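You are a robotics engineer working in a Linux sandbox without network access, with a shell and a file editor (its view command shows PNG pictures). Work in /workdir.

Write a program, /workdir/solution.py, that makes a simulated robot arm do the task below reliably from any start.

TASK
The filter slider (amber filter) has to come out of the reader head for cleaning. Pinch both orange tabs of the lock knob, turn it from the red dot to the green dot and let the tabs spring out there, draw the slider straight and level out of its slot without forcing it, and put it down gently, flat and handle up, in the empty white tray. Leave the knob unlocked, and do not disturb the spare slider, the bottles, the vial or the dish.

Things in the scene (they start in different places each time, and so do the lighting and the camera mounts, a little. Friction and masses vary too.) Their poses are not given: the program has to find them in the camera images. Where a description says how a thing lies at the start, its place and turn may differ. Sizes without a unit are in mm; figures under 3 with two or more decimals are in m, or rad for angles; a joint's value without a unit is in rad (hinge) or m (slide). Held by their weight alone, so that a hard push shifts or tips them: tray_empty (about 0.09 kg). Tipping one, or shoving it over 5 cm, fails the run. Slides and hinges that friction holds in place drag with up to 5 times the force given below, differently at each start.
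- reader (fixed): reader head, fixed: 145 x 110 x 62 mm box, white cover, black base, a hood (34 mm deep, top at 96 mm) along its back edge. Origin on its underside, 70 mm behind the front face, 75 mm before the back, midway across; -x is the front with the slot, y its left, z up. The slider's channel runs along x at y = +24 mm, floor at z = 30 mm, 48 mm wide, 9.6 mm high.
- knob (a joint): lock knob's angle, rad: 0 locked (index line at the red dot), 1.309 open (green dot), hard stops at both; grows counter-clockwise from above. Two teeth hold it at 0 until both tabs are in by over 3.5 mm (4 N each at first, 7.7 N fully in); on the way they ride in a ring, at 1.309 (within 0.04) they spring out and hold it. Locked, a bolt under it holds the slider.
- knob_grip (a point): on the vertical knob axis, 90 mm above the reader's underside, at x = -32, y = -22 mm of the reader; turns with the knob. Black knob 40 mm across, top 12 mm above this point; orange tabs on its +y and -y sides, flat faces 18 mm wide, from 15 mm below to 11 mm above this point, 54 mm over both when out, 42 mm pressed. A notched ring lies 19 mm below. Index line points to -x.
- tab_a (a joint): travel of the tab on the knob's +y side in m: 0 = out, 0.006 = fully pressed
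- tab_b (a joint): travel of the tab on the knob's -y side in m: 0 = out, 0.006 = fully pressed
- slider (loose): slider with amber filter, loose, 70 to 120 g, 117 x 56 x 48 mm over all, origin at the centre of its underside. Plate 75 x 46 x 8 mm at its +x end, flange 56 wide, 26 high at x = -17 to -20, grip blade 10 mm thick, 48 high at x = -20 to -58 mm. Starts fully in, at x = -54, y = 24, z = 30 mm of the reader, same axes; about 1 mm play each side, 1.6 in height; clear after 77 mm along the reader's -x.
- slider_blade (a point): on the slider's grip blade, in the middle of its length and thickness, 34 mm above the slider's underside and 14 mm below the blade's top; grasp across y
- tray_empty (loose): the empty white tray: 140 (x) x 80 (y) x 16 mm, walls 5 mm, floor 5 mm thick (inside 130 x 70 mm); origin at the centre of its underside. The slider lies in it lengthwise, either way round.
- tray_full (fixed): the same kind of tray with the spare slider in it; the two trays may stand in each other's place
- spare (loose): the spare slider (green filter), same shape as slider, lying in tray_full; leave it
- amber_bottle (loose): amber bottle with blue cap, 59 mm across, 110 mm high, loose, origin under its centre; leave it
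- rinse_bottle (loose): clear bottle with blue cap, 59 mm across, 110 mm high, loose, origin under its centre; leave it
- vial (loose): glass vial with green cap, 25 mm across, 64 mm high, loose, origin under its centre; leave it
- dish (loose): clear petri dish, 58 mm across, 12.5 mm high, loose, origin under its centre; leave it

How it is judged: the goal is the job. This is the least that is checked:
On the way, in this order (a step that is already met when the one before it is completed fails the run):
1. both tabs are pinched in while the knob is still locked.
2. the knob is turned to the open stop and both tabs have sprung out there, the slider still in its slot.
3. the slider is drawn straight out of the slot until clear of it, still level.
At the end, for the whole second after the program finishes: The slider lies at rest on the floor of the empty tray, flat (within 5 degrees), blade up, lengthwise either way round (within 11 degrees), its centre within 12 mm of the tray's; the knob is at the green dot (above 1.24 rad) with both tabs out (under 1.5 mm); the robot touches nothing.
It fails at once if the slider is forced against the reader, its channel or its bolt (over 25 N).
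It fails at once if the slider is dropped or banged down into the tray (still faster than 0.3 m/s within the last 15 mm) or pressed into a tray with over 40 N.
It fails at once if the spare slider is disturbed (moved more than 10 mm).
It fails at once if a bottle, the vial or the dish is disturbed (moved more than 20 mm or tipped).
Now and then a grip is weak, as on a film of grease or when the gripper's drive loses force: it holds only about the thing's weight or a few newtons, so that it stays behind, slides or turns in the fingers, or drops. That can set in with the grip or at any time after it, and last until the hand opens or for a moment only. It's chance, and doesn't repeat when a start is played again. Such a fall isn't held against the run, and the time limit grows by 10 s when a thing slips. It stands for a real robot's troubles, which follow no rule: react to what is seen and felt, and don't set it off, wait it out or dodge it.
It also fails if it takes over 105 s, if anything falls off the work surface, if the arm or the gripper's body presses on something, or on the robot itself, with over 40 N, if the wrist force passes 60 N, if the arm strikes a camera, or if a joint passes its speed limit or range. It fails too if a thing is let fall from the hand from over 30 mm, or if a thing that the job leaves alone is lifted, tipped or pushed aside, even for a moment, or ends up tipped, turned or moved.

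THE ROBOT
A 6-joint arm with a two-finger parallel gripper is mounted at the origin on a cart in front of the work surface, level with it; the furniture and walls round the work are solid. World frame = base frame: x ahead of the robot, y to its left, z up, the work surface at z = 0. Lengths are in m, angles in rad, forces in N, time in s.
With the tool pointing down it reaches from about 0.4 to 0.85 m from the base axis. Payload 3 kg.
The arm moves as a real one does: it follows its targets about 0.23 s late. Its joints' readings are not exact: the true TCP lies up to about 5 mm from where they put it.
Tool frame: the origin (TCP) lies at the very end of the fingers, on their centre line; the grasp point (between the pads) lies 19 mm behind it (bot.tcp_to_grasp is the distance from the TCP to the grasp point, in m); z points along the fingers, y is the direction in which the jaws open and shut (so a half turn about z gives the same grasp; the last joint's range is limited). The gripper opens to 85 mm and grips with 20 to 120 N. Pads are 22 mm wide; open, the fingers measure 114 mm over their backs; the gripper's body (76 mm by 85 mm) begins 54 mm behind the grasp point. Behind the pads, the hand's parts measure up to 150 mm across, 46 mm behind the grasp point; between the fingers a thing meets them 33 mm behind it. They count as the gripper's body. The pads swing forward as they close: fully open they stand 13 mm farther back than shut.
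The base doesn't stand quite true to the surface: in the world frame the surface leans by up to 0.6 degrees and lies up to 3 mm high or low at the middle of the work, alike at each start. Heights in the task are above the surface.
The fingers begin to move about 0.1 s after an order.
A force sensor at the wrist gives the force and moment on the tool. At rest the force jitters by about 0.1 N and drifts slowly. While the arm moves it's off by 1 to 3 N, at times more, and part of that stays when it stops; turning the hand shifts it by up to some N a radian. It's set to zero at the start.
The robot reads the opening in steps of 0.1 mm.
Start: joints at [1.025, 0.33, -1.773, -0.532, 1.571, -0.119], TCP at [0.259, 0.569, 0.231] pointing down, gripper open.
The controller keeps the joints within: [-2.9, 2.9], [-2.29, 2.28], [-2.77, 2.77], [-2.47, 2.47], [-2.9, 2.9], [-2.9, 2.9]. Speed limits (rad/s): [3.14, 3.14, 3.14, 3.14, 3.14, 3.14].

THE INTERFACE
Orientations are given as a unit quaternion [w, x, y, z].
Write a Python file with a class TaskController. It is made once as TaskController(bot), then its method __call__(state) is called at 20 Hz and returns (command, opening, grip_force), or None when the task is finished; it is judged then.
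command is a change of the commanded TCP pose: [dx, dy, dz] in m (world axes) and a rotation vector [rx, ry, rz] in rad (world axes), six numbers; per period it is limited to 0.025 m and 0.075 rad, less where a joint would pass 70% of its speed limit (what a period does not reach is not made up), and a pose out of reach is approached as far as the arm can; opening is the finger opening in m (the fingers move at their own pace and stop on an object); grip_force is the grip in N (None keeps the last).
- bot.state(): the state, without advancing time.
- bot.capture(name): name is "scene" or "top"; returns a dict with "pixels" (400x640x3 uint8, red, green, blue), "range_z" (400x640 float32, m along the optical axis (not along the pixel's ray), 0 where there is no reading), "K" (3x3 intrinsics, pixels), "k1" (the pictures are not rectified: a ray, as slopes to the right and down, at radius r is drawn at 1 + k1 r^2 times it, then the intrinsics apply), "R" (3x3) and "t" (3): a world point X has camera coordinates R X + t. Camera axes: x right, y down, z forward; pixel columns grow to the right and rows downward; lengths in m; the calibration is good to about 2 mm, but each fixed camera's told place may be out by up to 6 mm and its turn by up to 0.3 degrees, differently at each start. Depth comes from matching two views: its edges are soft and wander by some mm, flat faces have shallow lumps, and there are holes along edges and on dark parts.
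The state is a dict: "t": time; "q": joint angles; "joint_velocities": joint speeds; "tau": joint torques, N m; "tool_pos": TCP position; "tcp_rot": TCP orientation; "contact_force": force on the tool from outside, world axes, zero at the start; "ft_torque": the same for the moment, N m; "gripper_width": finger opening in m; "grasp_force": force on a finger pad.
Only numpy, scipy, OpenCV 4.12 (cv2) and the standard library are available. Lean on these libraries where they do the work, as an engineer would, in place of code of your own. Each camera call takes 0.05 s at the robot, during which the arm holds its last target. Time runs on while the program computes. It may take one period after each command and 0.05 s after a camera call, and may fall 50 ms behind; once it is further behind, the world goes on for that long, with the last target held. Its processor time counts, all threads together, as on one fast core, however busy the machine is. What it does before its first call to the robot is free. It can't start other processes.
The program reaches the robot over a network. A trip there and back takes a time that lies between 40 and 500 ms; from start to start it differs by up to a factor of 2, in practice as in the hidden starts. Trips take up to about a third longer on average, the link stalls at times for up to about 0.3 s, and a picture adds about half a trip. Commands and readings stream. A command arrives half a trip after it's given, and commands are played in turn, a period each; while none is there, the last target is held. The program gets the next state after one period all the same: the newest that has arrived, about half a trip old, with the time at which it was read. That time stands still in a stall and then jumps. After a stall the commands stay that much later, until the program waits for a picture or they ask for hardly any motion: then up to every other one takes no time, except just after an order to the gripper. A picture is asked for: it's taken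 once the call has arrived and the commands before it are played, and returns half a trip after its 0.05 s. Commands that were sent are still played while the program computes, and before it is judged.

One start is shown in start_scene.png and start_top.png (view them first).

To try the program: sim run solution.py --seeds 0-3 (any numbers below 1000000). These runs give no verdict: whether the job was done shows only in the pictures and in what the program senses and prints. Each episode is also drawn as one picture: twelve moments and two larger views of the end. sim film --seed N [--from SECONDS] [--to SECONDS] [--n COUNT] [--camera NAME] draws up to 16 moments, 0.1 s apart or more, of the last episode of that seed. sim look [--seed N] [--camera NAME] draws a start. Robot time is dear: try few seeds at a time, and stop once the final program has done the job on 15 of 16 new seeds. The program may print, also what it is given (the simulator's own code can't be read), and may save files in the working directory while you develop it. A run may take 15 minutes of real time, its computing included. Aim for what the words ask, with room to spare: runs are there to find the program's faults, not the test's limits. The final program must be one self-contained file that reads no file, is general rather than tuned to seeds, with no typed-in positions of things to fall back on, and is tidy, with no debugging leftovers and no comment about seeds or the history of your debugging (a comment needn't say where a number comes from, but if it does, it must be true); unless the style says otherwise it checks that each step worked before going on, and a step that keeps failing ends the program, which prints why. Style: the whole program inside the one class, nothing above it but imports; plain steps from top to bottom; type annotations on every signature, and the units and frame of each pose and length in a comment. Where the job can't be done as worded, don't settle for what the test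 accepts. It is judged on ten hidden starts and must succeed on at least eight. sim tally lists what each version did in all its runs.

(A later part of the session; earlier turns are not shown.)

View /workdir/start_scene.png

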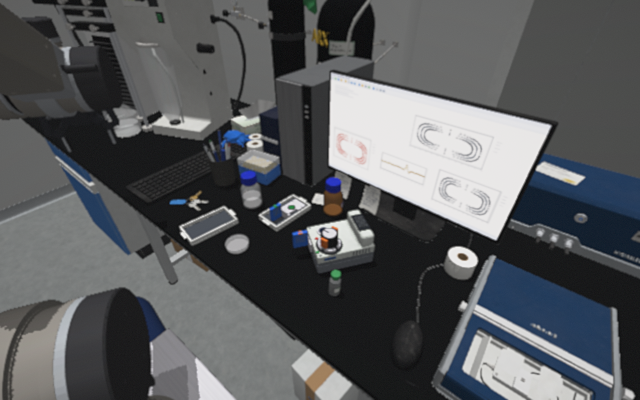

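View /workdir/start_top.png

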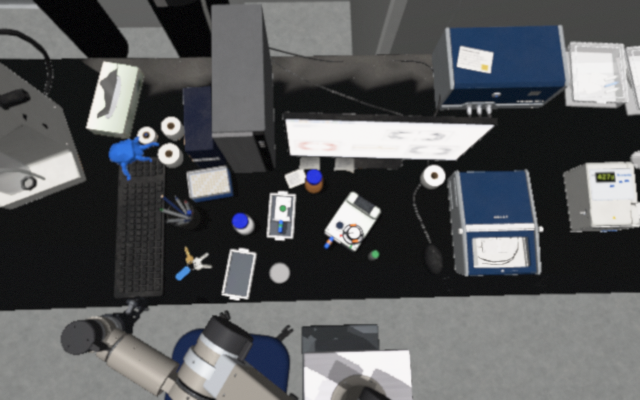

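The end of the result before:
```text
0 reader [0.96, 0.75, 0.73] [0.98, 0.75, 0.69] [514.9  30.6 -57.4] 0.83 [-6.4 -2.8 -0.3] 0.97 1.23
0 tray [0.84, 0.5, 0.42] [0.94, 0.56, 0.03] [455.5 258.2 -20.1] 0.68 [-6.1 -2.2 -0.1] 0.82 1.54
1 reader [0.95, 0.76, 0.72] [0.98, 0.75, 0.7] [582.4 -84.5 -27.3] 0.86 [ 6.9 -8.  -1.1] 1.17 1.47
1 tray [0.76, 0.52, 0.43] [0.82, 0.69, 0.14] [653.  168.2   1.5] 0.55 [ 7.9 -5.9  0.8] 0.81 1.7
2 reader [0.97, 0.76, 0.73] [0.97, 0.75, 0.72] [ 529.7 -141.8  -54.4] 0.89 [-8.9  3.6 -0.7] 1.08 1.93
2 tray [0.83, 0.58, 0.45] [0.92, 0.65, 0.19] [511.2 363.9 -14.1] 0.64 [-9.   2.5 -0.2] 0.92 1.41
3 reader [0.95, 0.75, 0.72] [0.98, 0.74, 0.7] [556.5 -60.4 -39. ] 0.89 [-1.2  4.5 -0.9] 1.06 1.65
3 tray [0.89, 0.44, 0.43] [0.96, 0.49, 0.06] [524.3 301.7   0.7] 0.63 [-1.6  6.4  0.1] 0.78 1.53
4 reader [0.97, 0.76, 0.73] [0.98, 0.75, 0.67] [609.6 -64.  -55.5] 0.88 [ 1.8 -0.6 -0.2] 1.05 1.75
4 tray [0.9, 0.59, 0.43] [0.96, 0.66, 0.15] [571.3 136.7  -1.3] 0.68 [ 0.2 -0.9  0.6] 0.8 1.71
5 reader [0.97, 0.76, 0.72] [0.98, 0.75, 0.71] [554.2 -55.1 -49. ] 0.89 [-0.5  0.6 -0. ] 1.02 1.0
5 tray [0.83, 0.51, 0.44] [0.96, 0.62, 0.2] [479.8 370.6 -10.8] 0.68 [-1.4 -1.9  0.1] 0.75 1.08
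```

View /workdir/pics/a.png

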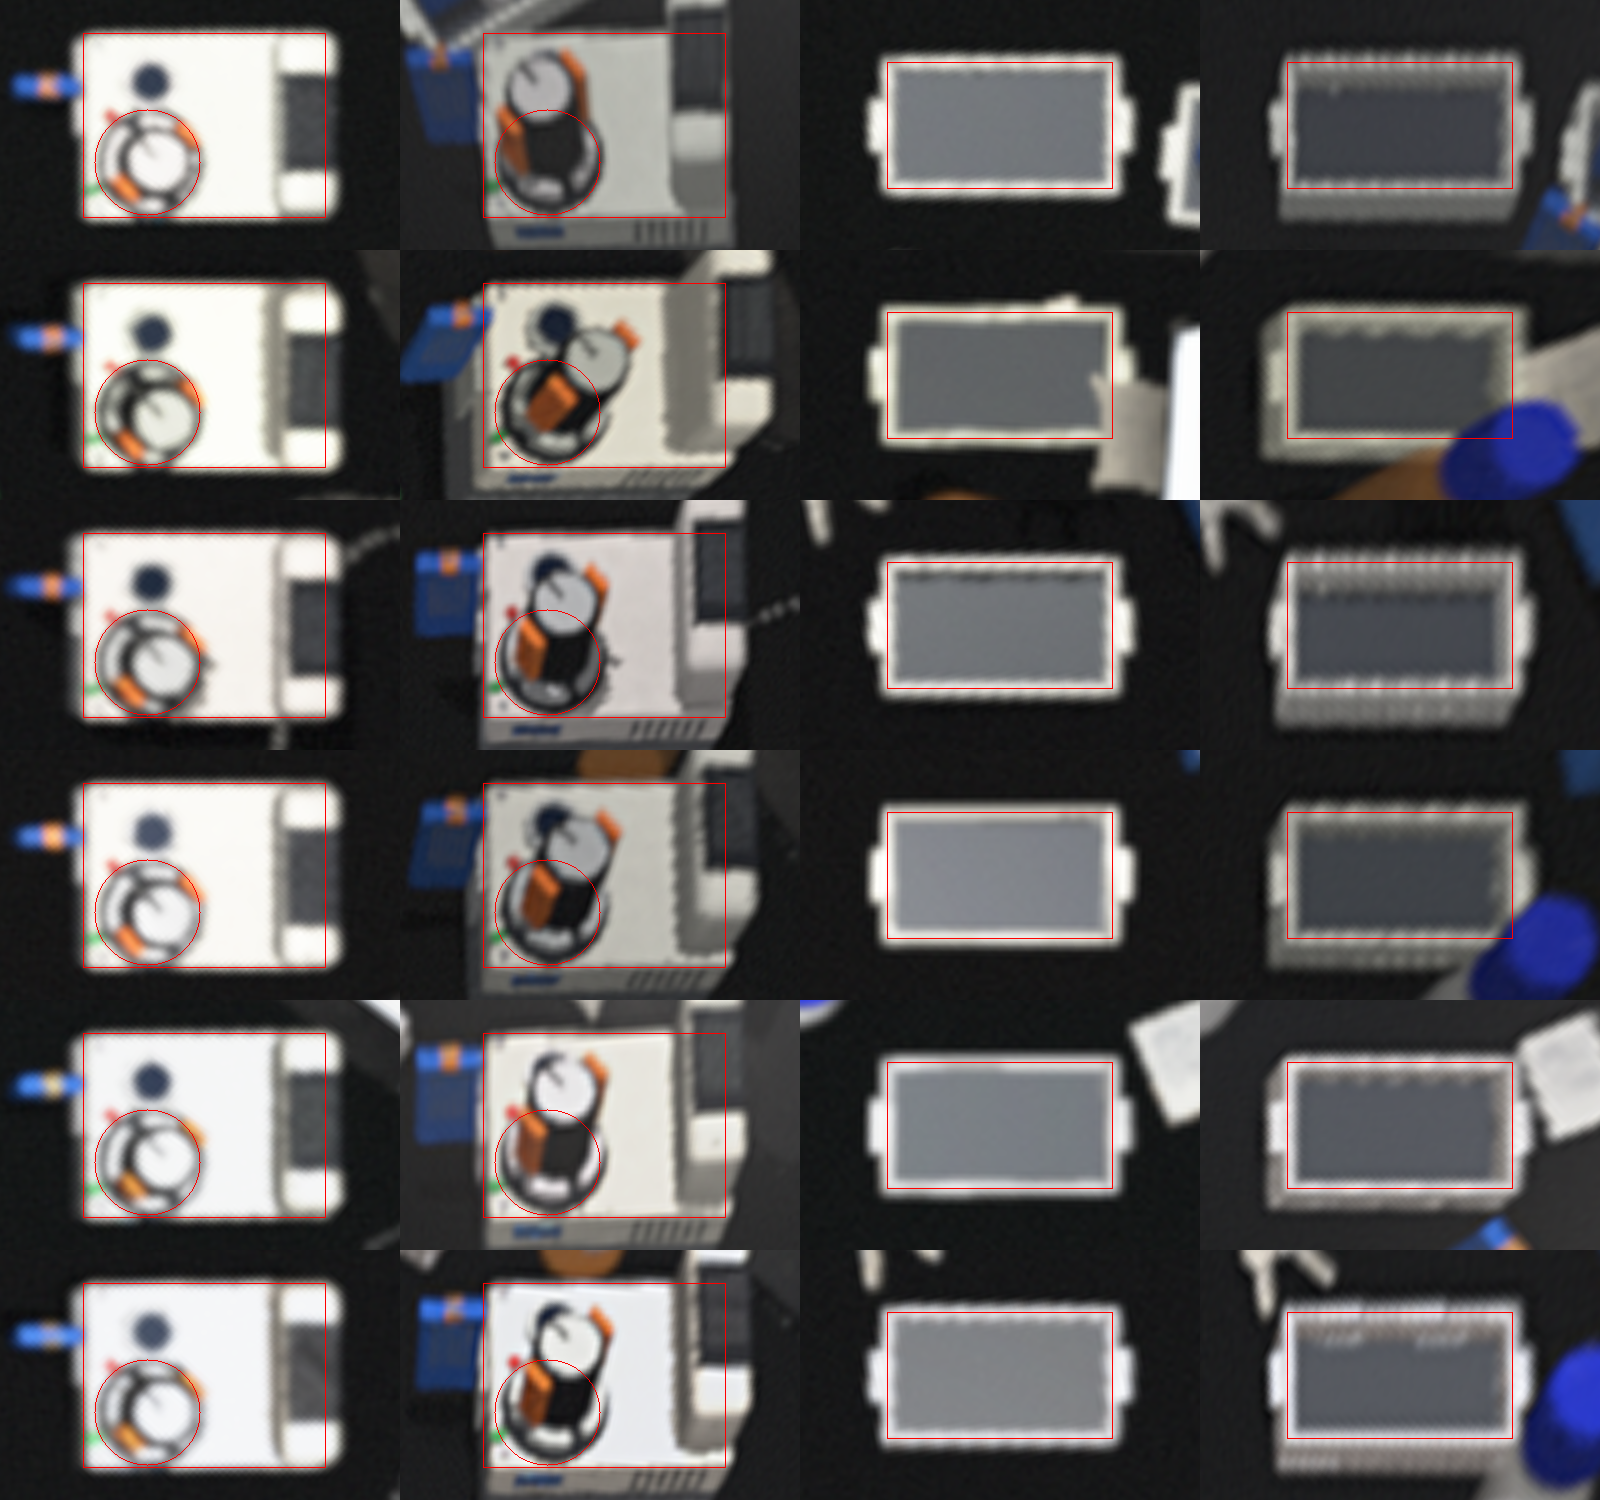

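```bash
cd /workdir; sed '/^if __name__/,$d' per.py > exp.py; cat >> exp.py <<'E'
import pickle
class TaskController(P):
    def __init__(s,bot):
        cv2.setNumThreads(1)
        s.bot=bot;s.g=s.run();s.log=[];s.op=.085;s.F=20;s.tag='';s.pos=None
    def __call__(s,st):
        s.st=st
        if s.pos is None: s.pos=st['tool_pos'].copy();s.rot=Rotation.from_quat(st['tcp_rot'],scalar_first=True)
        p,r=s.pos.copy(),s.rot
        try: next(s.g)
        except StopIteration:
            pickle.dump(s.log,open('data/log.pkl','wb'));return None
        s.log.append(dict(st,pos=s.pos.copy(),rot=s.rot.as_quat(scalar_first=True),op=s.op,tag=s.tag))
        return np.r_[s.pos-p,(s.rot*r.inv()).as_rotvec()],s.op,s.F
    def wait(s,T):
        for _ in range(int(T*20)): yield
    def move(s,p,yaw,v=.25,w=.8,lin=False):
        R=Rotation.from_euler('xz',[np.pi,yaw]);p0,r0=s.pos,s.rot;d=(R*r0.inv()).as_rotvec();p=np.array(p)
        n=int(20*max(np.linalg.norm(p-p0)/v,np.linalg.norm(d)/w,.4))
        for i in range(1,n+1):
            a=i/n;a=a if lin else a*a*(3-2*a);s.pos=p0+a*(p-p0);s.rot=Rotation.from_rotvec(a*d)*r0;yield
    def run(s):
        v,pl=s.level(s.bot.capture('top'));m=s.model(READER);_,pose=s.refine(v,m,s.search(v,m,.07,360)[0][1])
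        k=s.place(pose,np.array([-.032,-.022,.102]));print(pose,k,pl);yaw=pose[2]
        s.op=0;s.tag='go'
        yield from s.move([k[0],k[1],.22],yaw+np.pi/4)
        yield from s.move(k+[0,0,.014],yaw+np.pi/4,.12);yield from s.wait(1.5)
        s.tag='touch';f0=s.st['contact_force']
        while s.st['contact_force'][2]-f0[2]<4 and s.pos[2]>.09: s.pos=s.pos-[0,0,.002/20];yield
        s.tag='hold';yield from s.wait(1.5)
        k[2]=s.st['tool_pos'][2];s.tag='up'
        yield from s.move(k+[0,0,.01],yaw+np.pi/4,.05);s.op=.08;yield from s.wait(1)
        for a,W in((np.pi/4,.04),(-np.pi/4,.042)):
            s.tag='mv'
            yield from s.move(k+[0,0,.0],yaw+a,.05)
            yield from s.move(k+[0,0,-.022],yaw+a,.05);yield from s.wait(1.2)
            u=np.array([-np.sin(yaw+a),np.cos(yaw+a),0])
            for j in range(2):
                f0=s.st['contact_force'];s.tag='close'
                while s.op>.03 and abs((s.st['contact_force']-f0)@u)<25: s.op-=.0006;yield
                yield from s.wait(1.2)
                f=(s.st['contact_force']-f0)@u;d=np.sign(f)*max(0,s.st['gripper_width']-W)/2;print(f,s.st['gripper_width'],d)
                k=k+d*u;s.tag='shift'
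                yield from s.move(k+[0,0,-.022],yaw+a,.01);yield from s.wait(1.2)
                s.tag='open';s.op=.07;yield from s.wait(1.5)
E
sim run exp.py --seeds 0
cat > pl.py <<'E'
import pickle,sys,numpy as np
from scipy.spatial.transform import Rotation as R
np.set_printoptions(suppress=True,linewidth=200,formatter={'float':lambda x:'%7.2f'%x})
L=pickle.load(open(sys.argv[1],'rb'));a,b,n=float(sys.argv[2]),float(sys.argv[3]),int(sys.argv[4])
for l in L[::n]:
  if a<=l['t']<=b:
    e=(R.from_quat(l['tcp_rot'],scalar_first=True)*R.from_quat(l['rot'],scalar_first=True).inv()).as_rotvec(degrees=True)
    yaw=R.from_quat(l['rot'],scalar_first=True).as_euler('xyz')[2];Z=R.from_euler('z',-yaw)
    print('%5.2f %-7s'%(l['t'],l['tag'][:7]),l['pos']*1e3,'e',Z.apply(l['tool_pos']-l['pos'])*1e3,'%6.1f %5.2f'%(np.degrees(yaw),e[2]),'F',Z.apply(l['contact_force']),'M',Z.apply(l['ft_torque']),'%4.1f %4.1f %4.1f'%(l['op']*1e3,l['gripper_width']*1e3,l['grasp_force']))
E
python3 pl.py data/log.pkl 0 100 6
```

```text
seed 0: ran (53.74 s, 0.38 s of it while the program computed)
  peaks (forces smoothed over 0.04 s; joint_speed as a share of its limit): {'wrist_N': 41.05, 'joint_speed': 0.37}
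  printed:
    [ 0.5149498   0.03056194 -1.00217578] [0.47918058 0.04568022 0.102     ] [ 0.00406853  0.00704343 -0.00440113]
    -5.2732725031025085 0.039456 -0.0
    -5.150922852431253 0.039456 -0.0
    -21.10563556431459 0.046368 -0.0021839999999999984
    -7.026124296852861 0.042192 -9.599999999999886e-05
seed 0 drawn, picture: /workdir/pics/film_7_0.png
1 run
 0.00 go      [ 258.98  567.95  230.73] e [   0.56    0.61    0.02]   65.4  0.11 F [   0.00    0.00    0.00] M [  -0.00   -0.00    0.00]  0.0 85.4  0.0
 1.12 go      [ 273.01  534.68  230.05] e [  22.54   29.26    0.70]   60.5  5.07 F [  -0.05    0.03   -0.01] M [  -0.02    0.00   -0.01]  0.0 85.4  0.0
 1.37 go      [ 303.24  462.98  228.58] e [  51.95  102.31    2.29]   49.8 15.76 F [   0.08    0.32   -1.27] M [  -0.00    0.03   -0.01]  0.0 74.3  0.0
 1.70 go      [ 343.40  367.73  226.62] e [  42.06  186.43    4.46]   35.6 26.25 F [   0.23    0.40   -0.24] M [   0.02   -0.01   -0.01]  0.0 24.2  0.0
 2.00 go      [ 387.22  263.79  224.48] e [ -10.23  236.06    5.73]   20.1 32.51 F [   1.16   -0.47   -0.09] M [  -0.00   -0.02   -0.00]  0.0  0.0  0.0
 2.27 go      [ 428.43  166.05  222.47] e [ -73.58  243.26    6.37]    5.5 35.02 F [   3.39   -0.59    0.44] M [  -0.03   -0.07   -0.01]  0.0  0.0  0.0
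 2.62 go      [ 460.75   89.39  220.90] e [ -98.09  184.82    5.37]   -5.9 28.85 F [   5.24   -3.15   -0.32] M [  -0.12   -0.18   -0.04]  0.0  0.0  0.0
 2.91 go      [ 477.91   48.69  220.06] e [ -91.52  135.82    4.29]  -12.0 22.54 F [   6.79   -3.37   -0.44] M [  -0.12   -0.23   -0.06]  0.0  0.0  0.0
 3.23 go      [ 479.18   45.68  205.44] e [ -44.13   60.33   16.54]  -12.4 10.13 F [   6.98   -5.73   -0.04] M [  -0.17   -0.24   -0.07]  0.0  0.0  0.0
 3.48 go      [ 479.18   45.68  154.38] e [ -15.46   18.36   66.67]  -12.4  3.10 F [   7.07   -4.83   -0.40] M [  -0.19   -0.23   -0.08]  0.0  0.0  0.0
 3.81 go      [ 479.18   45.68  117.04] e [   1.27    2.27   99.97]  -12.4  0.27 F [   8.12   -5.89    1.11] M [  -0.20   -0.30   -0.08]  0.0  0.0  0.0
 4.11 go      [ 479.18   45.68  116.00] e [   4.03    1.12   62.20]  -12.4  0.04 F [   7.95   -5.77    0.50] M [  -0.20   -0.26   -0.09]  0.0  0.0  0.0
 4.35 go      [ 479.18   45.68  116.00] e [   4.27    0.99   24.44]  -12.4  0.01 F [   7.45   -6.22   -1.18] M [  -0.21   -0.22   -0.08]  0.0  0.0  0.0
 4.67 go      [ 479.18   45.68  116.00] e [   1.84    0.59    3.81]  -12.4  0.00 F [   7.16   -5.75   -0.35] M [  -0.19   -0.24   -0.07]  0.0  0.0  0.0
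 4.99 go      [ 479.18   45.68  116.00] e [   0.40    0.36    1.02]  -12.4  0.00 F [   7.45   -5.67   -0.18] M [  -0.19   -0.26   -0.08]  0.0  0.0  0.0
 5.33 go      [ 479.18   45.68  116.00] e [   0.09    0.31    0.63]  -12.4  0.00 F [   7.32   -5.69   -0.17] M [  -0.20   -0.24   -0.07]  0.0  0.0  0.0
 5.60 touch   [ 479.18   45.68  115.50] e [   0.02    0.30    1.05]  -12.4  0.00 F [   7.23   -5.89   -0.17] M [  -0.20   -0.26   -0.09]  0.0  0.0  0.0
 5.87 touch   [ 479.18   45.68  114.90] e [   0.03    0.30    1.66]  -12.4  0.00 F [   7.28   -5.70    0.01] M [  -0.20   -0.25   -0.07]  0.0  0.0  0.0
 6.21 touch   [ 479.18   45.68  114.30] e [   0.11    0.31    1.97]  -12.4  0.00 F [   7.37   -5.63   -0.17] M [  -0.19   -0.26   -0.08]  0.0  0.0  0.0
 6.51 touch   [ 479.18   45.68  113.70] e [   0.03    0.30    1.91]  -12.4  0.00 F [   7.23   -5.65   -0.12] M [  -0.19   -0.25   -0.09]  0.0  0.0  0.0
 6.78 touch   [ 479.18   45.68  113.10] e [   0.02    0.29    1.97]  -12.4  0.00 F [   7.22   -5.39   -0.09] M [  -0.18   -0.23   -0.08]  0.0  0.0  0.0
 7.12 touch   [ 479.18   45.68  112.50] e [   0.01    0.29    1.95]  -12.4 -0.00 F [   7.14   -5.35   -0.05] M [  -0.18   -0.24   -0.08]  0.0  0.0  0.0
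 7.42 touch   [ 479.18   45.68  111.90] e [   0.00    0.28    1.94]  -12.4 -0.00 F [   7.26   -5.42   -0.29] M [  -0.18   -0.26   -0.09]  0.0  0.0  0.0
 7.72 touch   [ 479.18   45.68  111.30] e [   0.05    0.01    1.94]  -12.4 -0.00 F [   7.48   -5.31   -0.30] M [  -0.18   -0.26   -0.08]  0.0  0.0  0.0
 8.02 touch   [ 479.18   45.68  110.70] e [   0.07    0.04    1.98]  -12.4  0.00 F [   7.66   -5.40   -0.07] M [  -0.18   -0.26   -0.07]  0.0  0.0  0.0
 8.27 touch   [ 479.18   45.68  110.10] e [   0.05    0.03    2.06]  -12.4  0.00 F [   7.58   -5.23   -0.05] M [  -0.18   -0.28   -0.08]  0.0  0.0  0.0
 8.62 touch   [ 479.18   45.68  109.50] e [   0.06    0.02    1.97]  -12.4 -0.00 F [   7.53   -5.70    0.03] M [  -0.20   -0.26   -0.07]  0.0  0.0  0.0
 8.92 touch   [ 479.18   45.68  108.90] e [   0.06    0.03    1.96]  -12.4  0.00 F [   7.42   -5.49    0.08] M [  -0.19   -0.26   -0.08]  0.0  0.0  0.0
 9.22 touch   [ 479.18   45.68  108.30] e [   0.06    0.04    1.96]  -12.4  0.00 F [   7.31   -5.80    0.01] M [  -0.19   -0.26   -0.08]  0.0  0.0  0.0
 9.52 touch   [ 479.18   45.68  107.70] e [   0.06    0.03    1.97]  -12.4  0.00 F [   7.40   -5.72   -0.04] M [  -0.19   -0.26   -0.08]  0.0  0.0  0.0
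 9.81 touch   [ 479.18   45.68  107.10] e [   0.08    0.04    2.00]  -12.4  0.00 F [   7.43   -6.00    0.13] M [  -0.20   -0.25   -0.08]  0.0  0.0  0.0
10.10 touch   [ 479.18   45.68  106.50] e [   0.07    0.04    2.00]  -12.4  0.00 F [   7.41   -5.92    0.36] M [  -0.20   -0.25   -0.09]  0.0  0.0  0.0
10.42 touch   [ 479.18   45.68  105.90] e [   0.02    0.29    1.96]  -12.4  0.00 F [   7.39   -5.89    0.33] M [  -0.18   -0.24   -0.08]  0.0  0.0  0.0
10.70 touch   [ 479.18   45.68  105.30] e [   0.01    0.29    1.99]  -12.4  0.00 F [   7.65   -5.72    0.28] M [  -0.21   -0.27   -0.07]  0.0  0.0  0.0
11.03 touch   [ 479.18   45.68  104.70] e [   0.00    0.30    1.94]  -12.4  0.00 F [   7.41   -5.66    0.24] M [  -0.19   -0.26   -0.08]  0.0  0.0  0.0
11.32 touch   [ 479.18   45.68  104.10] e [   0.02    0.30    1.98]  -12.4 -0.00 F [   7.11   -5.92   -0.11] M [  -0.21   -0.26   -0.08]  0.0  0.0  0.0
11.62 touch   [ 479.18   45.68  103.50] e [   0.02    0.30    1.97]  -12.4 -0.00 F [   7.09   -5.70   -0.11] M [  -0.20   -0.25   -0.08]  0.0  0.0  0.0
11.84 touch   [ 479.18   45.68  102.90] e [   0.01    0.31    2.12]  -12.4  0.00 F [   7.32   -5.79   -0.09] M [  -0.20   -0.26   -0.10]  0.0  0.0  0.0
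12.20 hold    [ 479.18   45.68  102.60] e [   0.18    0.36    1.99]  -12.4  0.00 F [   1.42   -6.05    9.45] M [  -0.26    0.94   -0.09]  0.0  0.0  4.8
12.51 hold    [ 479.18   45.68  102.60] e [   0.44    0.44    1.87]  -12.4  0.01 F [  -7.93   -8.61   22.80] M [  -0.83    2.78   -0.07]  0.0  0.0 11.5
12.82 hold    [ 479.18   45.68  102.60] e [   0.59    0.50    1.75]  -12.4  0.02 F [ -14.48  -10.73   32.37] M [  -1.25    4.10   -0.10]  0.0  0.0 16.2
13.12 hold    [ 479.18   45.68  102.60] e [   0.59    0.51    1.73]  -12.4  0.02 F [ -15.25  -11.10   33.50] M [  -1.31    4.25   -0.10]  0.0  0.0 16.7
13.38 hold    [ 479.18   45.68  102.60] e [   0.59    0.52    1.73]  -12.4  0.02 F [ -15.31  -11.06   33.48] M [  -1.31    4.28   -0.10]  0.0  0.0 16.7
13.68 up      [ 479.18   45.68  106.32] e [   0.61    0.51   -1.98]  -12.4  0.02 F [ -15.42  -11.06   33.58] M [  -1.30    4.28   -0.10]  0.0  0.0 16.7
13.97 up      [ 479.18   45.68  114.37] e [   0.59    0.52  -10.03]  -12.4  0.02 F [ -15.49  -11.16   33.65] M [  -1.34    4.28   -0.09] 80.0  0.0 16.7
14.32 up      [ 479.18   45.68  114.37] e [   0.48    0.49   -9.90]  -12.4  0.02 F [ -10.50  -10.36   21.17] M [  -1.15    3.29   -0.10] 80.0  0.0 10.5
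14.62 up      [ 479.18   45.68  114.37] e [  -2.57    0.01   -4.31]  -12.4  0.01 F [   7.41   -5.94   -0.24] M [  -0.20   -0.26   -0.09] 80.0 10.8  0.0
14.88 up      [ 479.18   45.68  114.37] e [  -0.65    0.31   -0.38]  -12.4  0.01 F [   7.42   -5.85   -0.28] M [  -0.19   -0.26   -0.07] 80.0 49.4  0.0
15.22 mv      [ 479.18   45.68  107.53] e [  -0.13    0.39    7.27]  -12.4  0.01 F [   7.32   -5.71   -0.11] M [  -0.20   -0.24   -0.09] 80.0 80.1  0.0
15.51 mv      [ 479.18   45.68   97.41] e [  -0.05    0.41   17.48]  -12.4  0.01 F [   7.25   -5.83   -0.15] M [  -0.20   -0.25   -0.08] 80.0 80.1  0.0
15.82 mv      [ 479.18   45.68   82.37] e [   1.77    0.68   30.77]  -12.4  0.01 F [   7.28   -5.61    0.04] M [  -0.19   -0.26   -0.07] 80.0 80.1  0.0
16.12 mv      [ 479.18   45.68   82.37] e [   1.41    0.65   19.53]  -12.4  0.02 F [   7.55   -5.49    0.45] M [  -0.19   -0.25   -0.09] 80.0 80.1  0.0
16.40 mv      [ 479.18   45.68   82.37] e [   0.25    0.45    3.93]  -12.4  0.01 F [   6.86   -6.07   -0.14] M [  -0.20   -0.24   -0.08] 80.0 80.1  0.0
16.65 mv      [ 479.18   45.68   82.37] e [   0.08    0.43    1.01]  -12.4  0.02 F [   7.44   -5.36   -0.09] M [  -0.18   -0.26   -0.07] 80.0 80.1  0.0
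17.02 close   [ 479.18   45.68   82.37] e [   0.01    0.42    0.60]  -12.4  0.01 F [   7.45   -5.53   -0.15] M [  -0.20   -0.26   -0.08] 79.4 80.1  0.0
17.31 close   [ 479.18   45.68   82.37] e [   0.13   -0.03    0.56]  -12.4 -0.04 F [   7.35   -5.56   -0.27] M [  -0.20   -0.25   -0.10] 75.8 80.1  0.0
17.62 close   [ 479.18   45.68   82.37] e [   0.13   -0.02    0.57]  -12.4 -0.04 F [   7.44   -5.60   -0.31] M [  -0.20   -0.26   -0.08] 72.2 78.2  0.0
17.91 close   [ 479.18   45.68   82.37] e [   0.16   -0.30    0.54]  -12.4 -0.04 F [   7.40   -5.56   -0.44] M [  -0.20   -0.25   -0.07] 68.6 75.9  0.0
18.23 close   [ 479.18   45.68   82.37] e [   0.17   -0.32    0.55]  -12.4 -0.05 F [   7.54   -5.68   -0.30] M [  -0.18   -0.25   -0.08] 65.0 71.9  0.0
18.52 close   [ 479.18   45.68   82.37] e [   0.18   -0.31    0.56]  -12.4 -0.04 F [   7.54   -5.62   -0.20] M [  -0.19   -0.24   -0.10] 61.4 68.3  0.0
18.82 close   [ 479.18   45.68   82.37] e [   0.17   -0.31    0.55]  -12.4 -0.04 F [   7.46   -5.48   -0.35] M [  -0.20   -0.25   -0.07] 57.8 64.8  0.0
19.09 close   [ 479.18   45.68   82.37] e [   0.18   -0.32    0.55]  -12.4 -0.04 F [   7.55   -5.73   -0.39] M [  -0.20   -0.27   -0.07] 54.2 61.5  0.0
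19.43 close   [ 479.18   45.68   82.37] e [   0.18   -0.31    0.56]  -12.4 -0.04 F [   7.55   -5.54   -0.33] M [  -0.19   -0.27   -0.06] 50.6 57.5  0.0
19.68 close   [ 479.18   45.68   82.37] e [   0.17   -0.29    0.57]  -12.4 -0.04 F [   7.54   -5.52   -0.32] M [  -0.21   -0.26   -0.09] 47.0 54.3  0.0
20.02 close   [ 479.18   45.68   82.37] e [   0.19   -0.30    0.57]  -12.4 -0.04 F [   7.50   -5.50   -0.23] M [  -0.19   -0.27   -0.07] 43.4 50.3  0.0
20.27 close   [ 479.18   45.68   82.37] e [   0.18   -0.30    0.56]  -12.4 -0.04 F [   7.57   -5.60   -0.28] M [  -0.22   -0.25   -0.09] 39.8 47.2  0.0
20.62 close   [ 479.18   45.68   82.37] e [   0.18   -0.30    0.57]  -12.4 -0.04 F [   7.65   -5.45   -0.36] M [  -0.20   -0.28   -0.10] 36.2 43.2  0.0
20.93 close   [ 479.18   45.68   82.37] e [   0.35   -1.00    0.61]  -12.4 -0.06 F [   2.82  -10.21   10.42] M [  -1.08    0.64   -0.14] 32.6 39.6 12.4
21.23 close   [ 479.18   45.68   82.37] e [   0.42   -0.99    0.68]  -12.4 -0.06 F [  -0.45  -10.99    9.11] M [  -1.24    1.25   -0.15] 29.6 39.5 19.2
21.52 close   [ 479.18   45.68   82.37] e [   0.42   -1.00    0.68]  -12.4 -0.06 F [  -0.58  -10.76    9.19] M [  -1.23    1.27   -0.14] 29.6 39.5 19.2
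21.82 close   [ 479.18   45.68   82.37] e [   0.42   -1.00    0.68]  -12.4 -0.06 F [  -0.52  -10.90    9.21] M [  -1.23    1.25   -0.14] 29.6 39.5 19.2
22.09 close   [ 479.18   45.68   82.37] e [   0.42   -0.99    0.69]  -12.4 -0.06 F [  -0.61  -10.83    9.27] M [  -1.24    1.26   -0.14] 29.6 39.5 19.2
22.41 shift   [ 479.18   45.68   82.37] e [   0.42   -0.99    0.68]  -12.4 -0.06 F [  -0.51  -10.81    9.21] M [  -1.23    1.28   -0.16] 29.6 39.5 19.2
22.72 shift   [ 479.18   45.68   82.37] e [   0.43   -0.98    0.69]  -12.4 -0.06 F [  -0.61  -10.90    9.33] M [  -1.23    1.25   -0.14] 29.6 39.5 19.2
22.99 shift   [ 479.18   45.68   82.37] e [   0.43   -1.00    0.69]  -12.4 -0.06 F [  -0.61  -10.76    9.22] M [  -1.24    1.26   -0.15] 29.6 39.5 19.2
23.30 shift   [ 479.18   45.68   82.37] e [   0.41   -0.98    0.67]  -12.4 -0.06 F [  -0.60  -10.79    9.24] M [  -1.24    1.25   -0.14] 29.6 39.5 19.2
23.61 shift   [ 479.18   45.68   82.37] e [   0.42   -1.00    0.67]  -12.4 -0.06 F [  -0.63  -10.79    9.20] M [  -1.23    1.27   -0.14] 29.6 39.5 19.2
23.90 shift   [ 479.18   45.68   82.37] e [   0.42   -1.00    0.68]  -12.4 -0.06 F [  -0.61  -10.78    9.26] M [  -1.23    1.25   -0.14] 29.6 39.5 19.2
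24.06 open    [ 479.18   45.68   82.37] e [   0.40   -1.00    0.67]  -12.4 -0.06 F [  -0.62  -10.90    9.17] M [  -1.22    1.26   -0.14] 70.0 39.5 19.2
24.49 open    [ 479.18   45.68   82.37] e [   0.41   -0.99    0.68]  -12.4 -0.06 F [  -0.51  -10.82    9.23] M [  -1.24    1.26   -0.14] 70.0 39.5 19.2
24.82 open    [ 479.18   45.68   82.37] e [   0.41   -0.94    0.68]  -12.4 -0.06 F [   7.12   -5.42   -0.29] M [  -0.18   -0.24   -0.08] 70.0 66.0  0.0
25.11 open    [ 479.18   45.68   82.37] e [   0.42   -0.95    0.68]  -12.4 -0.06 F [   7.07   -5.48   -0.30] M [  -0.20   -0.22   -0.08] 70.0 70.0  0.0
25.43 open    [ 479.18   45.68   82.37] e [   0.41   -0.93    0.68]  -12.4 -0.06 F [   7.06   -5.47   -0.28] M [  -0.19   -0.23   -0.06] 70.0 70.0  0.0
25.73 close   [ 479.18   45.68   82.37] e [   0.41   -0.94    0.68]  -12.4 -0.06 F [   7.09   -5.51   -0.02] M [  -0.19   -0.23   -0.09] 67.0 70.0  0.0
25.97 close   [ 479.18   45.68   82.37] e [   0.43   -0.94    0.68]  -12.4 -0.06 F [   7.00   -5.50   -0.03] M [  -0.18   -0.25   -0.07] 63.4 70.0  0.0
26.32 close   [ 479.18   45.68   82.37] e [   0.41   -0.92    0.68]  -12.4 -0.06 F [   7.09   -5.55   -0.18] M [  -0.19   -0.25   -0.08] 59.8 66.0  0.0
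26.59 close   [ 479.18   45.68   82.37] e [   0.40   -0.96    0.66]  -12.4 -0.06 F [   7.05   -5.66   -0.09] M [  -0.19   -0.24   -0.08] 56.2 62.8  0.0
26.90 close   [ 479.18   45.68   82.37] e [   0.39   -0.93    0.66]  -12.4 -0.06 F [   7.06   -5.73   -0.09] M [  -0.19   -0.25   -0.09] 52.6 59.2  0.0
27.20 close   [ 479.18   45.68   82.37] e [   0.41   -0.95    0.68]  -12.4 -0.06 F [   7.06   -5.71   -0.12] M [  -0.19   -0.23   -0.09] 49.0 55.6  0.0
27.52 close   [ 479.18   45.68   82.37] e [   0.42   -0.94    0.68]  -12.4 -0.06 F [   7.15   -5.55   -0.17] M [  -0.18   -0.24   -0.06] 45.4 53.4  0.0
27.79 close   [ 479.18   45.68   82.37] e [   0.43   -0.94    0.68]  -12.4 -0.06 F [   7.17   -5.54   -0.22] M [  -0.18   -0.24   -0.07] 41.8 50.3  0.0
28.12 close   [ 479.18   45.68   82.37] e [   0.41   -0.94    0.67]  -12.4 -0.06 F [   7.22   -5.43   -0.27] M [  -0.18   -0.23   -0.07] 38.2 46.2  0.0
28.42 close   [ 479.18   45.68   82.37] e [   0.40   -0.94    0.67]  -12.4 -0.06 F [   6.97   -5.47   -0.02] M [  -0.21   -0.24   -0.08] 34.6 42.8  0.0
28.64 close   [ 479.18   45.68   82.37] e [   0.43   -0.97    0.69]  -12.4 -0.06 F [   6.83   -8.43    1.82] M [  -0.73   -0.20   -0.08] 31.0 40.0  1.4
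29.01 close   [ 479.18   45.68   82.37] e [   0.47   -0.99    0.72]  -12.4 -0.06 F [   4.22  -10.37   11.34] M [  -1.15    0.36   -0.08] 29.8 39.5 19.4
29.30 close   [ 479.18   45.68   82.37] e [   0.47   -1.00    0.72]  -12.4 -0.06 F [   4.24  -10.46   11.20] M [  -1.17    0.34   -0.09] 29.8 39.5 19.4
29.62 close   [ 479.18   45.68   82.37] e [   0.46   -1.00    0.72]  -12.4 -0.06 F [   4.20  -10.44   11.29] M [  -1.15    0.36   -0.06] 29.8 39.5 19.4
29.93 close   [ 479.18   45.68   82.37] e [   0.47   -1.00    0.72]  -12.4 -0.06 F [   4.21  -10.51   11.30] M [  -1.16    0.34   -0.09] 29.8 39.5 19.4
30.15 shift   [ 479.18   45.68   82.37] e [   0.47   -1.00    0.72]  -12.4 -0.06 F [   4.13  -10.64   11.38] M [  -1.16    0.34   -0.08] 29.8 39.5 19.4
30.52 shift   [ 479.18   45.68   82.37] e [   0.47   -1.00    0.71]  -12.4 -0.06 F [   4.16  -10.55   11.37] M [  -1.15    0.36   -0.09] 29.8 39.5 19.4
30.82 shift   [ 479.18   45.68   82.37] e [   0.47   -0.99    0.74]  -12.4 -0.06 F [   4.16  -10.59   11.34] M [  -1.16    0.34   -0.08] 29.8 39.5 19.4
31.12 shift   [ 479.18   45.68   82.37] e [   0.46   -0.99    0.72]  -12.4 -0.06 F [   4.19  -10.55   11.48] M [  -1.15    0.35   -0.07] 29.8 39.5 19.4
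31.43 shift   [ 479.18   45.68   82.37] e [   0.48   -1.01    0.73]  -12.4 -0.06 F [   4.26  -10.57   11.39] M [  -1.16    0.36   -0.10] 29.8 39.5 19.4
31.71 open    [ 479.18   45.68   82.37] e [   0.48   -1.00    0.73]  -12.4 -0.06 F [   4.16  -10.50   11.32] M [  -1.15    0.34   -0.07] 70.0 39.5 19.4
32.02 open    [ 479.18   45.68   82.37] e [   0.49   -0.99    0.74]  -12.4 -0.06 F [   4.22  -10.53   11.48] M [  -1.16    0.35   -0.08] 70.0 39.5 19.4
32.28 open    [ 479.18   45.68   82.37] e [   0.47   -0.99    0.73]  -12.4 -0.06 F [   4.35  -10.44   11.42] M [  -1.16    0.37   -0.08] 70.0 39.5 19.4
32.62 open    [ 479.18   45.68   82.37] e [   0.41   -0.91    0.69]  -12.4 -0.06 F [   7.39   -5.39   -0.11] M [  -0.19   -0.25   -0.08] 70.0 70.0  0.0
32.88 open    [ 479.18   45.68   82.37] e [   0.42   -0.93    0.68]  -12.4 -0.06 F [   7.39   -5.32   -0.02] M [  -0.19   -0.26   -0.08] 70.0 70.0  0.0
33.22 mv      [ 479.18   45.68   82.54] e [   0.43   -0.93    0.52]  -13.1  0.63 F [   7.40   -5.17    0.08] M [  -0.20   -0.25   -0.09] 70.0 70.0  0.0
33.52 mv      [ 479.18   45.68   84.77] e [   0.56   -0.85   -1.72]  -22.2  9.75 F [   8.17   -3.98   -0.19] M [  -0.14   -0.27   -0.08] 70.0 70.0  0.0
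33.74 mv      [ 479.18   45.68   88.84] e [   0.76   -0.68   -5.83]  -38.9 26.15 F [   8.97   -1.60   -0.34] M [  -0.05   -0.30   -0.08] 70.0 70.0  0.0
34.10 mv      [ 479.18   45.68   93.79] e [   0.97   -0.36  -10.76]  -59.2 38.81 F [  10.19    1.26    1.06] M [   0.05   -0.35   -0.09] 70.0 70.0  0.0
34.39 mv      [ 479.18   45.68   98.66] e [   0.70   -1.25  -13.43]  -79.1 44.32 F [  11.04    2.93   -0.46] M [   0.12   -0.37   -0.10] 70.0 70.0  0.0
34.72 mv      [ 479.18   45.68  102.50] e [   1.03   -2.53  -13.42]  -94.8 40.04 F [  11.78    5.63    0.27] M [   0.19   -0.41   -0.12] 70.0 70.0  0.0
35.02 mv      [ 479.18   45.68  104.33] e [   1.58   -3.88  -11.85] -102.2 29.18 F [  12.70    5.18   -0.91] M [   0.19   -0.44   -0.12] 70.0 70.0  0.0
35.32 mv      [ 479.18   45.68   89.33] e [   1.63   -4.04    6.93] -102.4 13.15 F [  14.18    3.23    0.50] M [   0.13   -0.47   -0.12] 70.0 70.0  0.0
35.59 mv      [ 479.18   45.68   82.37] e [   1.63   -4.00   16.30] -102.4  3.18 F [  15.05    2.49    0.13] M [   0.11   -0.50   -0.12] 70.0 70.0  0.0
35.92 mv      [ 479.18   45.68   82.37] e [   1.05   -0.35   13.94] -102.4  0.15 F [  14.73    1.67    0.79] M [   0.07   -0.51   -0.13] 70.0 70.0  0.0
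36.23 mv      [ 479.18   45.68   82.37] e [   0.18    2.73    3.89] -102.4 -0.07 F [  14.37    2.51    0.01] M [   0.10   -0.49   -0.14] 70.0 70.0  0.0
36.52 mv      [ 479.18   45.68   82.37] e [   0.05    0.66    1.04] -102.4 -0.04 F [  14.60    1.99   -0.01] M [   0.07   -0.49   -0.14] 70.0 70.0  0.0
36.77 close   [ 479.18   45.68   82.37] e [  -0.29    0.16    0.68] -102.4  0.01 F [  14.52    1.61    0.14] M [   0.06   -0.51   -0.15] 68.2 70.0  0.0
37.08 close   [ 479.18   45.68   82.37] e [  -0.28    0.05    0.59] -102.4  0.01 F [  14.63    1.64    0.12] M [   0.06   -0.49   -0.12] 64.6 70.0  0.0
37.42 close   [ 479.18   45.68   82.37] e [  -0.27    0.01    0.56] -102.4  0.01 F [  14.55    1.72    0.27] M [   0.07   -0.51   -0.14] 61.0 67.7  0.0
37.73 close   [ 479.18   45.68   82.37] e [  -0.53   -0.03    0.56] -102.4  0.01 F [  14.80    1.73    0.32] M [   0.06   -0.51   -0.14] 57.4 64.1  0.0
38.01 close   [ 479.18   45.68   82.37] e [  -0.53   -0.03    0.55] -102.4  0.01 F [  14.70    1.70    0.26] M [   0.04   -0.51   -0.12] 53.8 60.5  0.0
38.33 close   [ 479.18   45.68   82.37] e [  -0.54   -0.03    0.57] -102.4  0.01 F [  15.53   -2.49    5.14] M [  -0.83   -0.70   -0.13] 50.2 56.9  2.2
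38.59 close   [ 479.18   45.68   82.37] e [  -0.53   -0.04    0.56] -102.4  0.01 F [  16.22   -3.71    6.99] M [  -1.14   -0.81   -0.14] 46.6 53.6  2.9
38.87 close   [ 479.18   45.68   82.37] e [  -0.54    0.02    0.61] -102.4  0.01 F [  15.71   -1.08   11.35] M [  -0.53   -0.73   -0.14] 43.0 50.4  5.3
39.19 close   [ 479.18   45.68   82.37] e [  -0.59    0.36    0.99] -102.4  0.01 F [  17.58  -14.42   26.23] M [  -3.32   -1.23   -0.16] 39.4 46.7 13.5
39.50 close   [ 479.18   45.68   82.37] e [  -0.68    0.30    0.96] -102.4  0.03 F [  20.12  -19.54   31.39] M [  -4.31   -1.72   -0.14] 35.8 46.4 15.9
39.78 close   [ 479.18   45.68   82.37] e [  -0.68    0.30    0.97] -102.4  0.03 F [  20.17  -19.50   31.24] M [  -4.30   -1.70   -0.17] 32.2 46.4 15.9
40.04 close   [ 479.18   45.68   82.37] e [  -0.68    0.32    0.99] -102.4  0.03 F [  20.10  -19.46   31.36] M [  -4.31   -1.70   -0.16] 29.8 46.4 15.9
40.42 close   [ 479.18   45.68   82.37] e [  -0.69    0.31    0.97] -102.4  0.03 F [  20.07  -19.49   31.34] M [  -4.32   -1.71   -0.15] 29.8 46.4 15.9
40.73 close   [ 479.18   45.68   82.37] e [  -0.67    0.32    0.98] -102.4  0.03 F [  20.02  -19.46   31.31] M [  -4.31   -1.70   -0.18] 29.8 46.4 15.9
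40.99 close   [ 479.18   45.68   82.37] e [  -0.68    0.30    0.97] -102.4  0.03 F [  20.11  -19.46   31.28] M [  -4.31   -1.71   -0.16] 29.8 46.4 15.9
41.33 shift   [ 478.85   45.75   82.37] e [  -0.68    0.65    0.98] -102.4  0.03 F [  20.03  -19.41   31.44] M [  -4.29   -1.73   -0.16] 29.8 46.4 15.9
41.58 shift   [ 477.05   46.15   82.37] e [  -0.68    2.48    0.95] -102.4  0.03 F [  20.05  -19.32   31.30] M [  -4.31   -1.70   -0.15] 29.8 46.4 15.9
41.88 shift   [ 477.05   46.15   82.37] e [  -0.66    2.36    0.90] -102.4  0.03 F [  19.85  -18.06   32.39] M [  -4.06   -1.66   -0.16] 29.8 46.2 15.4
42.19 shift   [ 477.05   46.15   82.37] e [  -0.57    1.05    0.47] -102.4  0.04 F [  15.18  -11.97   30.96] M [  -2.85   -0.73   -0.23] 29.8 43.8 14.6
42.48 shift   [ 477.05   46.15   82.37] e [  -0.58    0.42    0.07] -102.4 -0.03 F [  16.27  -13.53   34.51] M [  -3.15   -0.90   -0.25] 29.8 42.6 15.7
42.80 shift   [ 477.05   46.15   82.37] e [  -0.58    0.41    0.08] -102.4 -0.03 F [  16.13  -13.21   34.72] M [  -3.07   -0.89   -0.25] 29.8 42.6 15.6
43.12 open    [ 477.05   46.15   82.37] e [  -0.57    0.42    0.07] -102.4 -0.03 F [  16.18  -13.30   34.83] M [  -3.08   -0.90   -0.25] 70.0 42.6 15.6
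43.42 open    [ 477.05   46.15   82.37] e [  -0.50    0.12   -0.20] -102.4 -0.03 F [  14.13    2.91   -9.00] M [   0.21   -0.34   -0.22] 70.0 49.7  4.5
43.67 open    [ 477.05   46.15   82.37] e [  -0.43   -0.26   -0.43] -102.4 -0.03 F [  14.87    1.82    0.21] M [   0.05   -0.51   -0.14] 70.0 70.0  0.0
44.02 open    [ 477.05   46.15   82.37] e [  -0.44   -0.26   -0.42] -102.4 -0.03 F [  14.71    1.95    0.20] M [   0.06   -0.49   -0.13] 70.0 70.0  0.0
44.27 open    [ 477.05   46.15   82.37] e [  -0.50    0.09    0.47] -102.4 -0.03 F [  14.61    1.82   -0.00] M [   0.06   -0.51   -0.13] 70.0 70.0  0.0
44.62 close   [ 477.05   46.15   82.37] e [  -0.51    0.26    0.86] -102.4 -0.03 F [  14.87    1.56    0.07] M [   0.05   -0.51   -0.12] 66.4 70.0  0.0
44.85 close   [ 477.05   46.15   82.37] e [  -0.36   -0.10    0.49] -102.4 -0.02 F [  14.42    1.60   -0.09] M [   0.06   -0.48   -0.13] 62.8 69.7  0.0
45.22 close   [ 477.05   46.15   82.37] e [  -0.16   -0.07    0.49] -102.4 -0.03 F [  14.63    1.76   -0.06] M [   0.06   -0.50   -0.12] 59.2 65.8  0.0
45.51 close   [ 477.05   46.15   82.37] e [  -0.17   -0.07    0.49] -102.4 -0.03 F [  14.75    1.70   -0.17] M [   0.07   -0.51   -0.13] 55.6 62.4  0.0
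45.83 close   [ 477.05   46.15   82.37] e [  -0.17   -0.07    0.49] -102.4 -0.03 F [  14.77    1.87   -0.06] M [   0.08   -0.50   -0.13] 52.0 58.8  0.0
46.12 close   [ 477.05   46.15   82.37] e [  -0.18   -0.02    0.53] -102.4 -0.03 F [  14.60    4.29    1.99] M [   0.60   -0.45   -0.12] 48.4 55.2  1.3
46.42 close   [ 477.05   46.15   82.37] e [  -0.18    0.01    0.56] -102.4 -0.03 F [  14.84    1.59   10.86] M [   0.08   -0.54   -0.14] 44.8 51.8  4.8
46.73 close   [ 477.05   46.15   82.37] e [  -0.19    0.15    0.93] -102.4 -0.03 F [  15.21    1.54   10.66] M [   0.03   -0.63   -0.11] 41.2 48.1  6.1
47.01 close   [ 477.05   46.15   82.37] e [  -0.22    0.26    1.16] -102.4 -0.03 F [  15.09    1.40   13.85] M [   0.02   -0.58   -0.10] 37.6 44.9  7.2
47.32 close   [ 477.05   46.15   82.37] e [  -0.23    0.32    1.23] -102.4 -0.03 F [  15.64   -5.52   28.55] M [  -1.39   -0.78   -0.20] 34.0 42.2 16.5
47.59 close   [ 477.05   46.15   82.37] e [  -0.24    0.30    1.21] -102.4 -0.03 F [  15.70   -5.40   28.67] M [  -1.39   -0.77   -0.20] 30.4 42.2 16.5
47.90 close   [ 477.05   46.15   82.37] e [  -0.24    0.30    1.21] -102.4 -0.03 F [  15.75   -5.38   28.54] M [  -1.41   -0.78   -0.18] 29.8 42.2 16.5
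48.20 close   [ 477.05   46.15   82.37] e [  -0.22    0.30    1.20] -102.4 -0.03 F [  15.64   -5.36   28.73] M [  -1.38   -0.79   -0.19] 29.8 42.2 16.5
48.52 close   [ 477.05   46.15   82.37] e [  -0.24    0.31    1.22] -102.4 -0.03 F [  15.63   -5.33   28.53] M [  -1.37   -0.77   -0.20] 29.8 42.2 16.5
48.80 close   [ 477.05   46.15   82.37] e [  -0.24    0.30    1.22] -102.4 -0.03 F [  15.67   -5.39   28.67] M [  -1.39   -0.79   -0.19] 29.8 42.2 16.5
49.09 shift   [ 476.98   46.16   82.37] e [  -0.21    0.36    1.20] -102.4 -0.03 F [  15.65   -5.44   28.64] M [  -1.39   -0.79   -0.21] 29.8 42.2 16.5
49.35 shift   [ 476.95   46.17   82.37] e [  -0.24    0.38    1.21] -102.4 -0.03 F [  15.57   -5.49   28.57] M [  -1.39   -0.77   -0.20] 29.8 42.2 16.5
49.69 shift   [ 476.95   46.17   82.37] e [  -0.23    0.39    1.20] -102.4 -0.03 F [  15.72   -5.32   28.67] M [  -1.38   -0.79   -0.18] 29.8 42.2 16.5
49.94 shift   [ 476.95   46.17   82.37] e [  -0.22    0.39    1.20] -102.4 -0.03 F [  15.66   -5.37   28.59] M [  -1.40   -0.78   -0.20] 29.8 42.2 16.5
50.33 shift   [ 476.95   46.17   82.37] e [  -0.22    0.40    1.21] -102.4 -0.03 F [  15.65   -5.43   28.69] M [  -1.40   -0.78   -0.21] 29.8 42.2 16.5
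50.62 open    [ 476.95   46.17   82.37] e [  -0.21    0.39    1.20] -102.4 -0.03 F [  15.59   -5.34   28.51] M [  -1.38   -0.76   -0.19] 70.0 42.2 16.5
50.92 open    [ 476.95   46.17   82.37] e [  -0.22    0.40    1.22] -102.4 -0.03 F [  15.85   -5.34   28.63] M [  -1.42   -0.78   -0.19] 70.0 42.2 16.5
51.23 open    [ 476.95   46.17   82.37] e [  -0.19    0.08    0.89] -102.4 -0.03 F [  14.63    1.85    0.06] M [   0.06   -0.50   -0.12] 70.0 69.6  0.0
51.48 open    [ 476.95   46.17   82.37] e [  -0.17    0.08    0.86] -102.4 -0.03 F [  14.61    1.78   -0.05] M [   0.06   -0.51   -0.14] 70.0 70.0  0.0
51.77 open    [ 476.95   46.17   82.37] e [  -0.18    0.09    0.88] -102.4 -0.03 F [  14.64    1.63    0.06] M [   0.06   -0.51   -0.13] 70.0 70.0  0.0
```

View /workdir/pics/film_7_0.png

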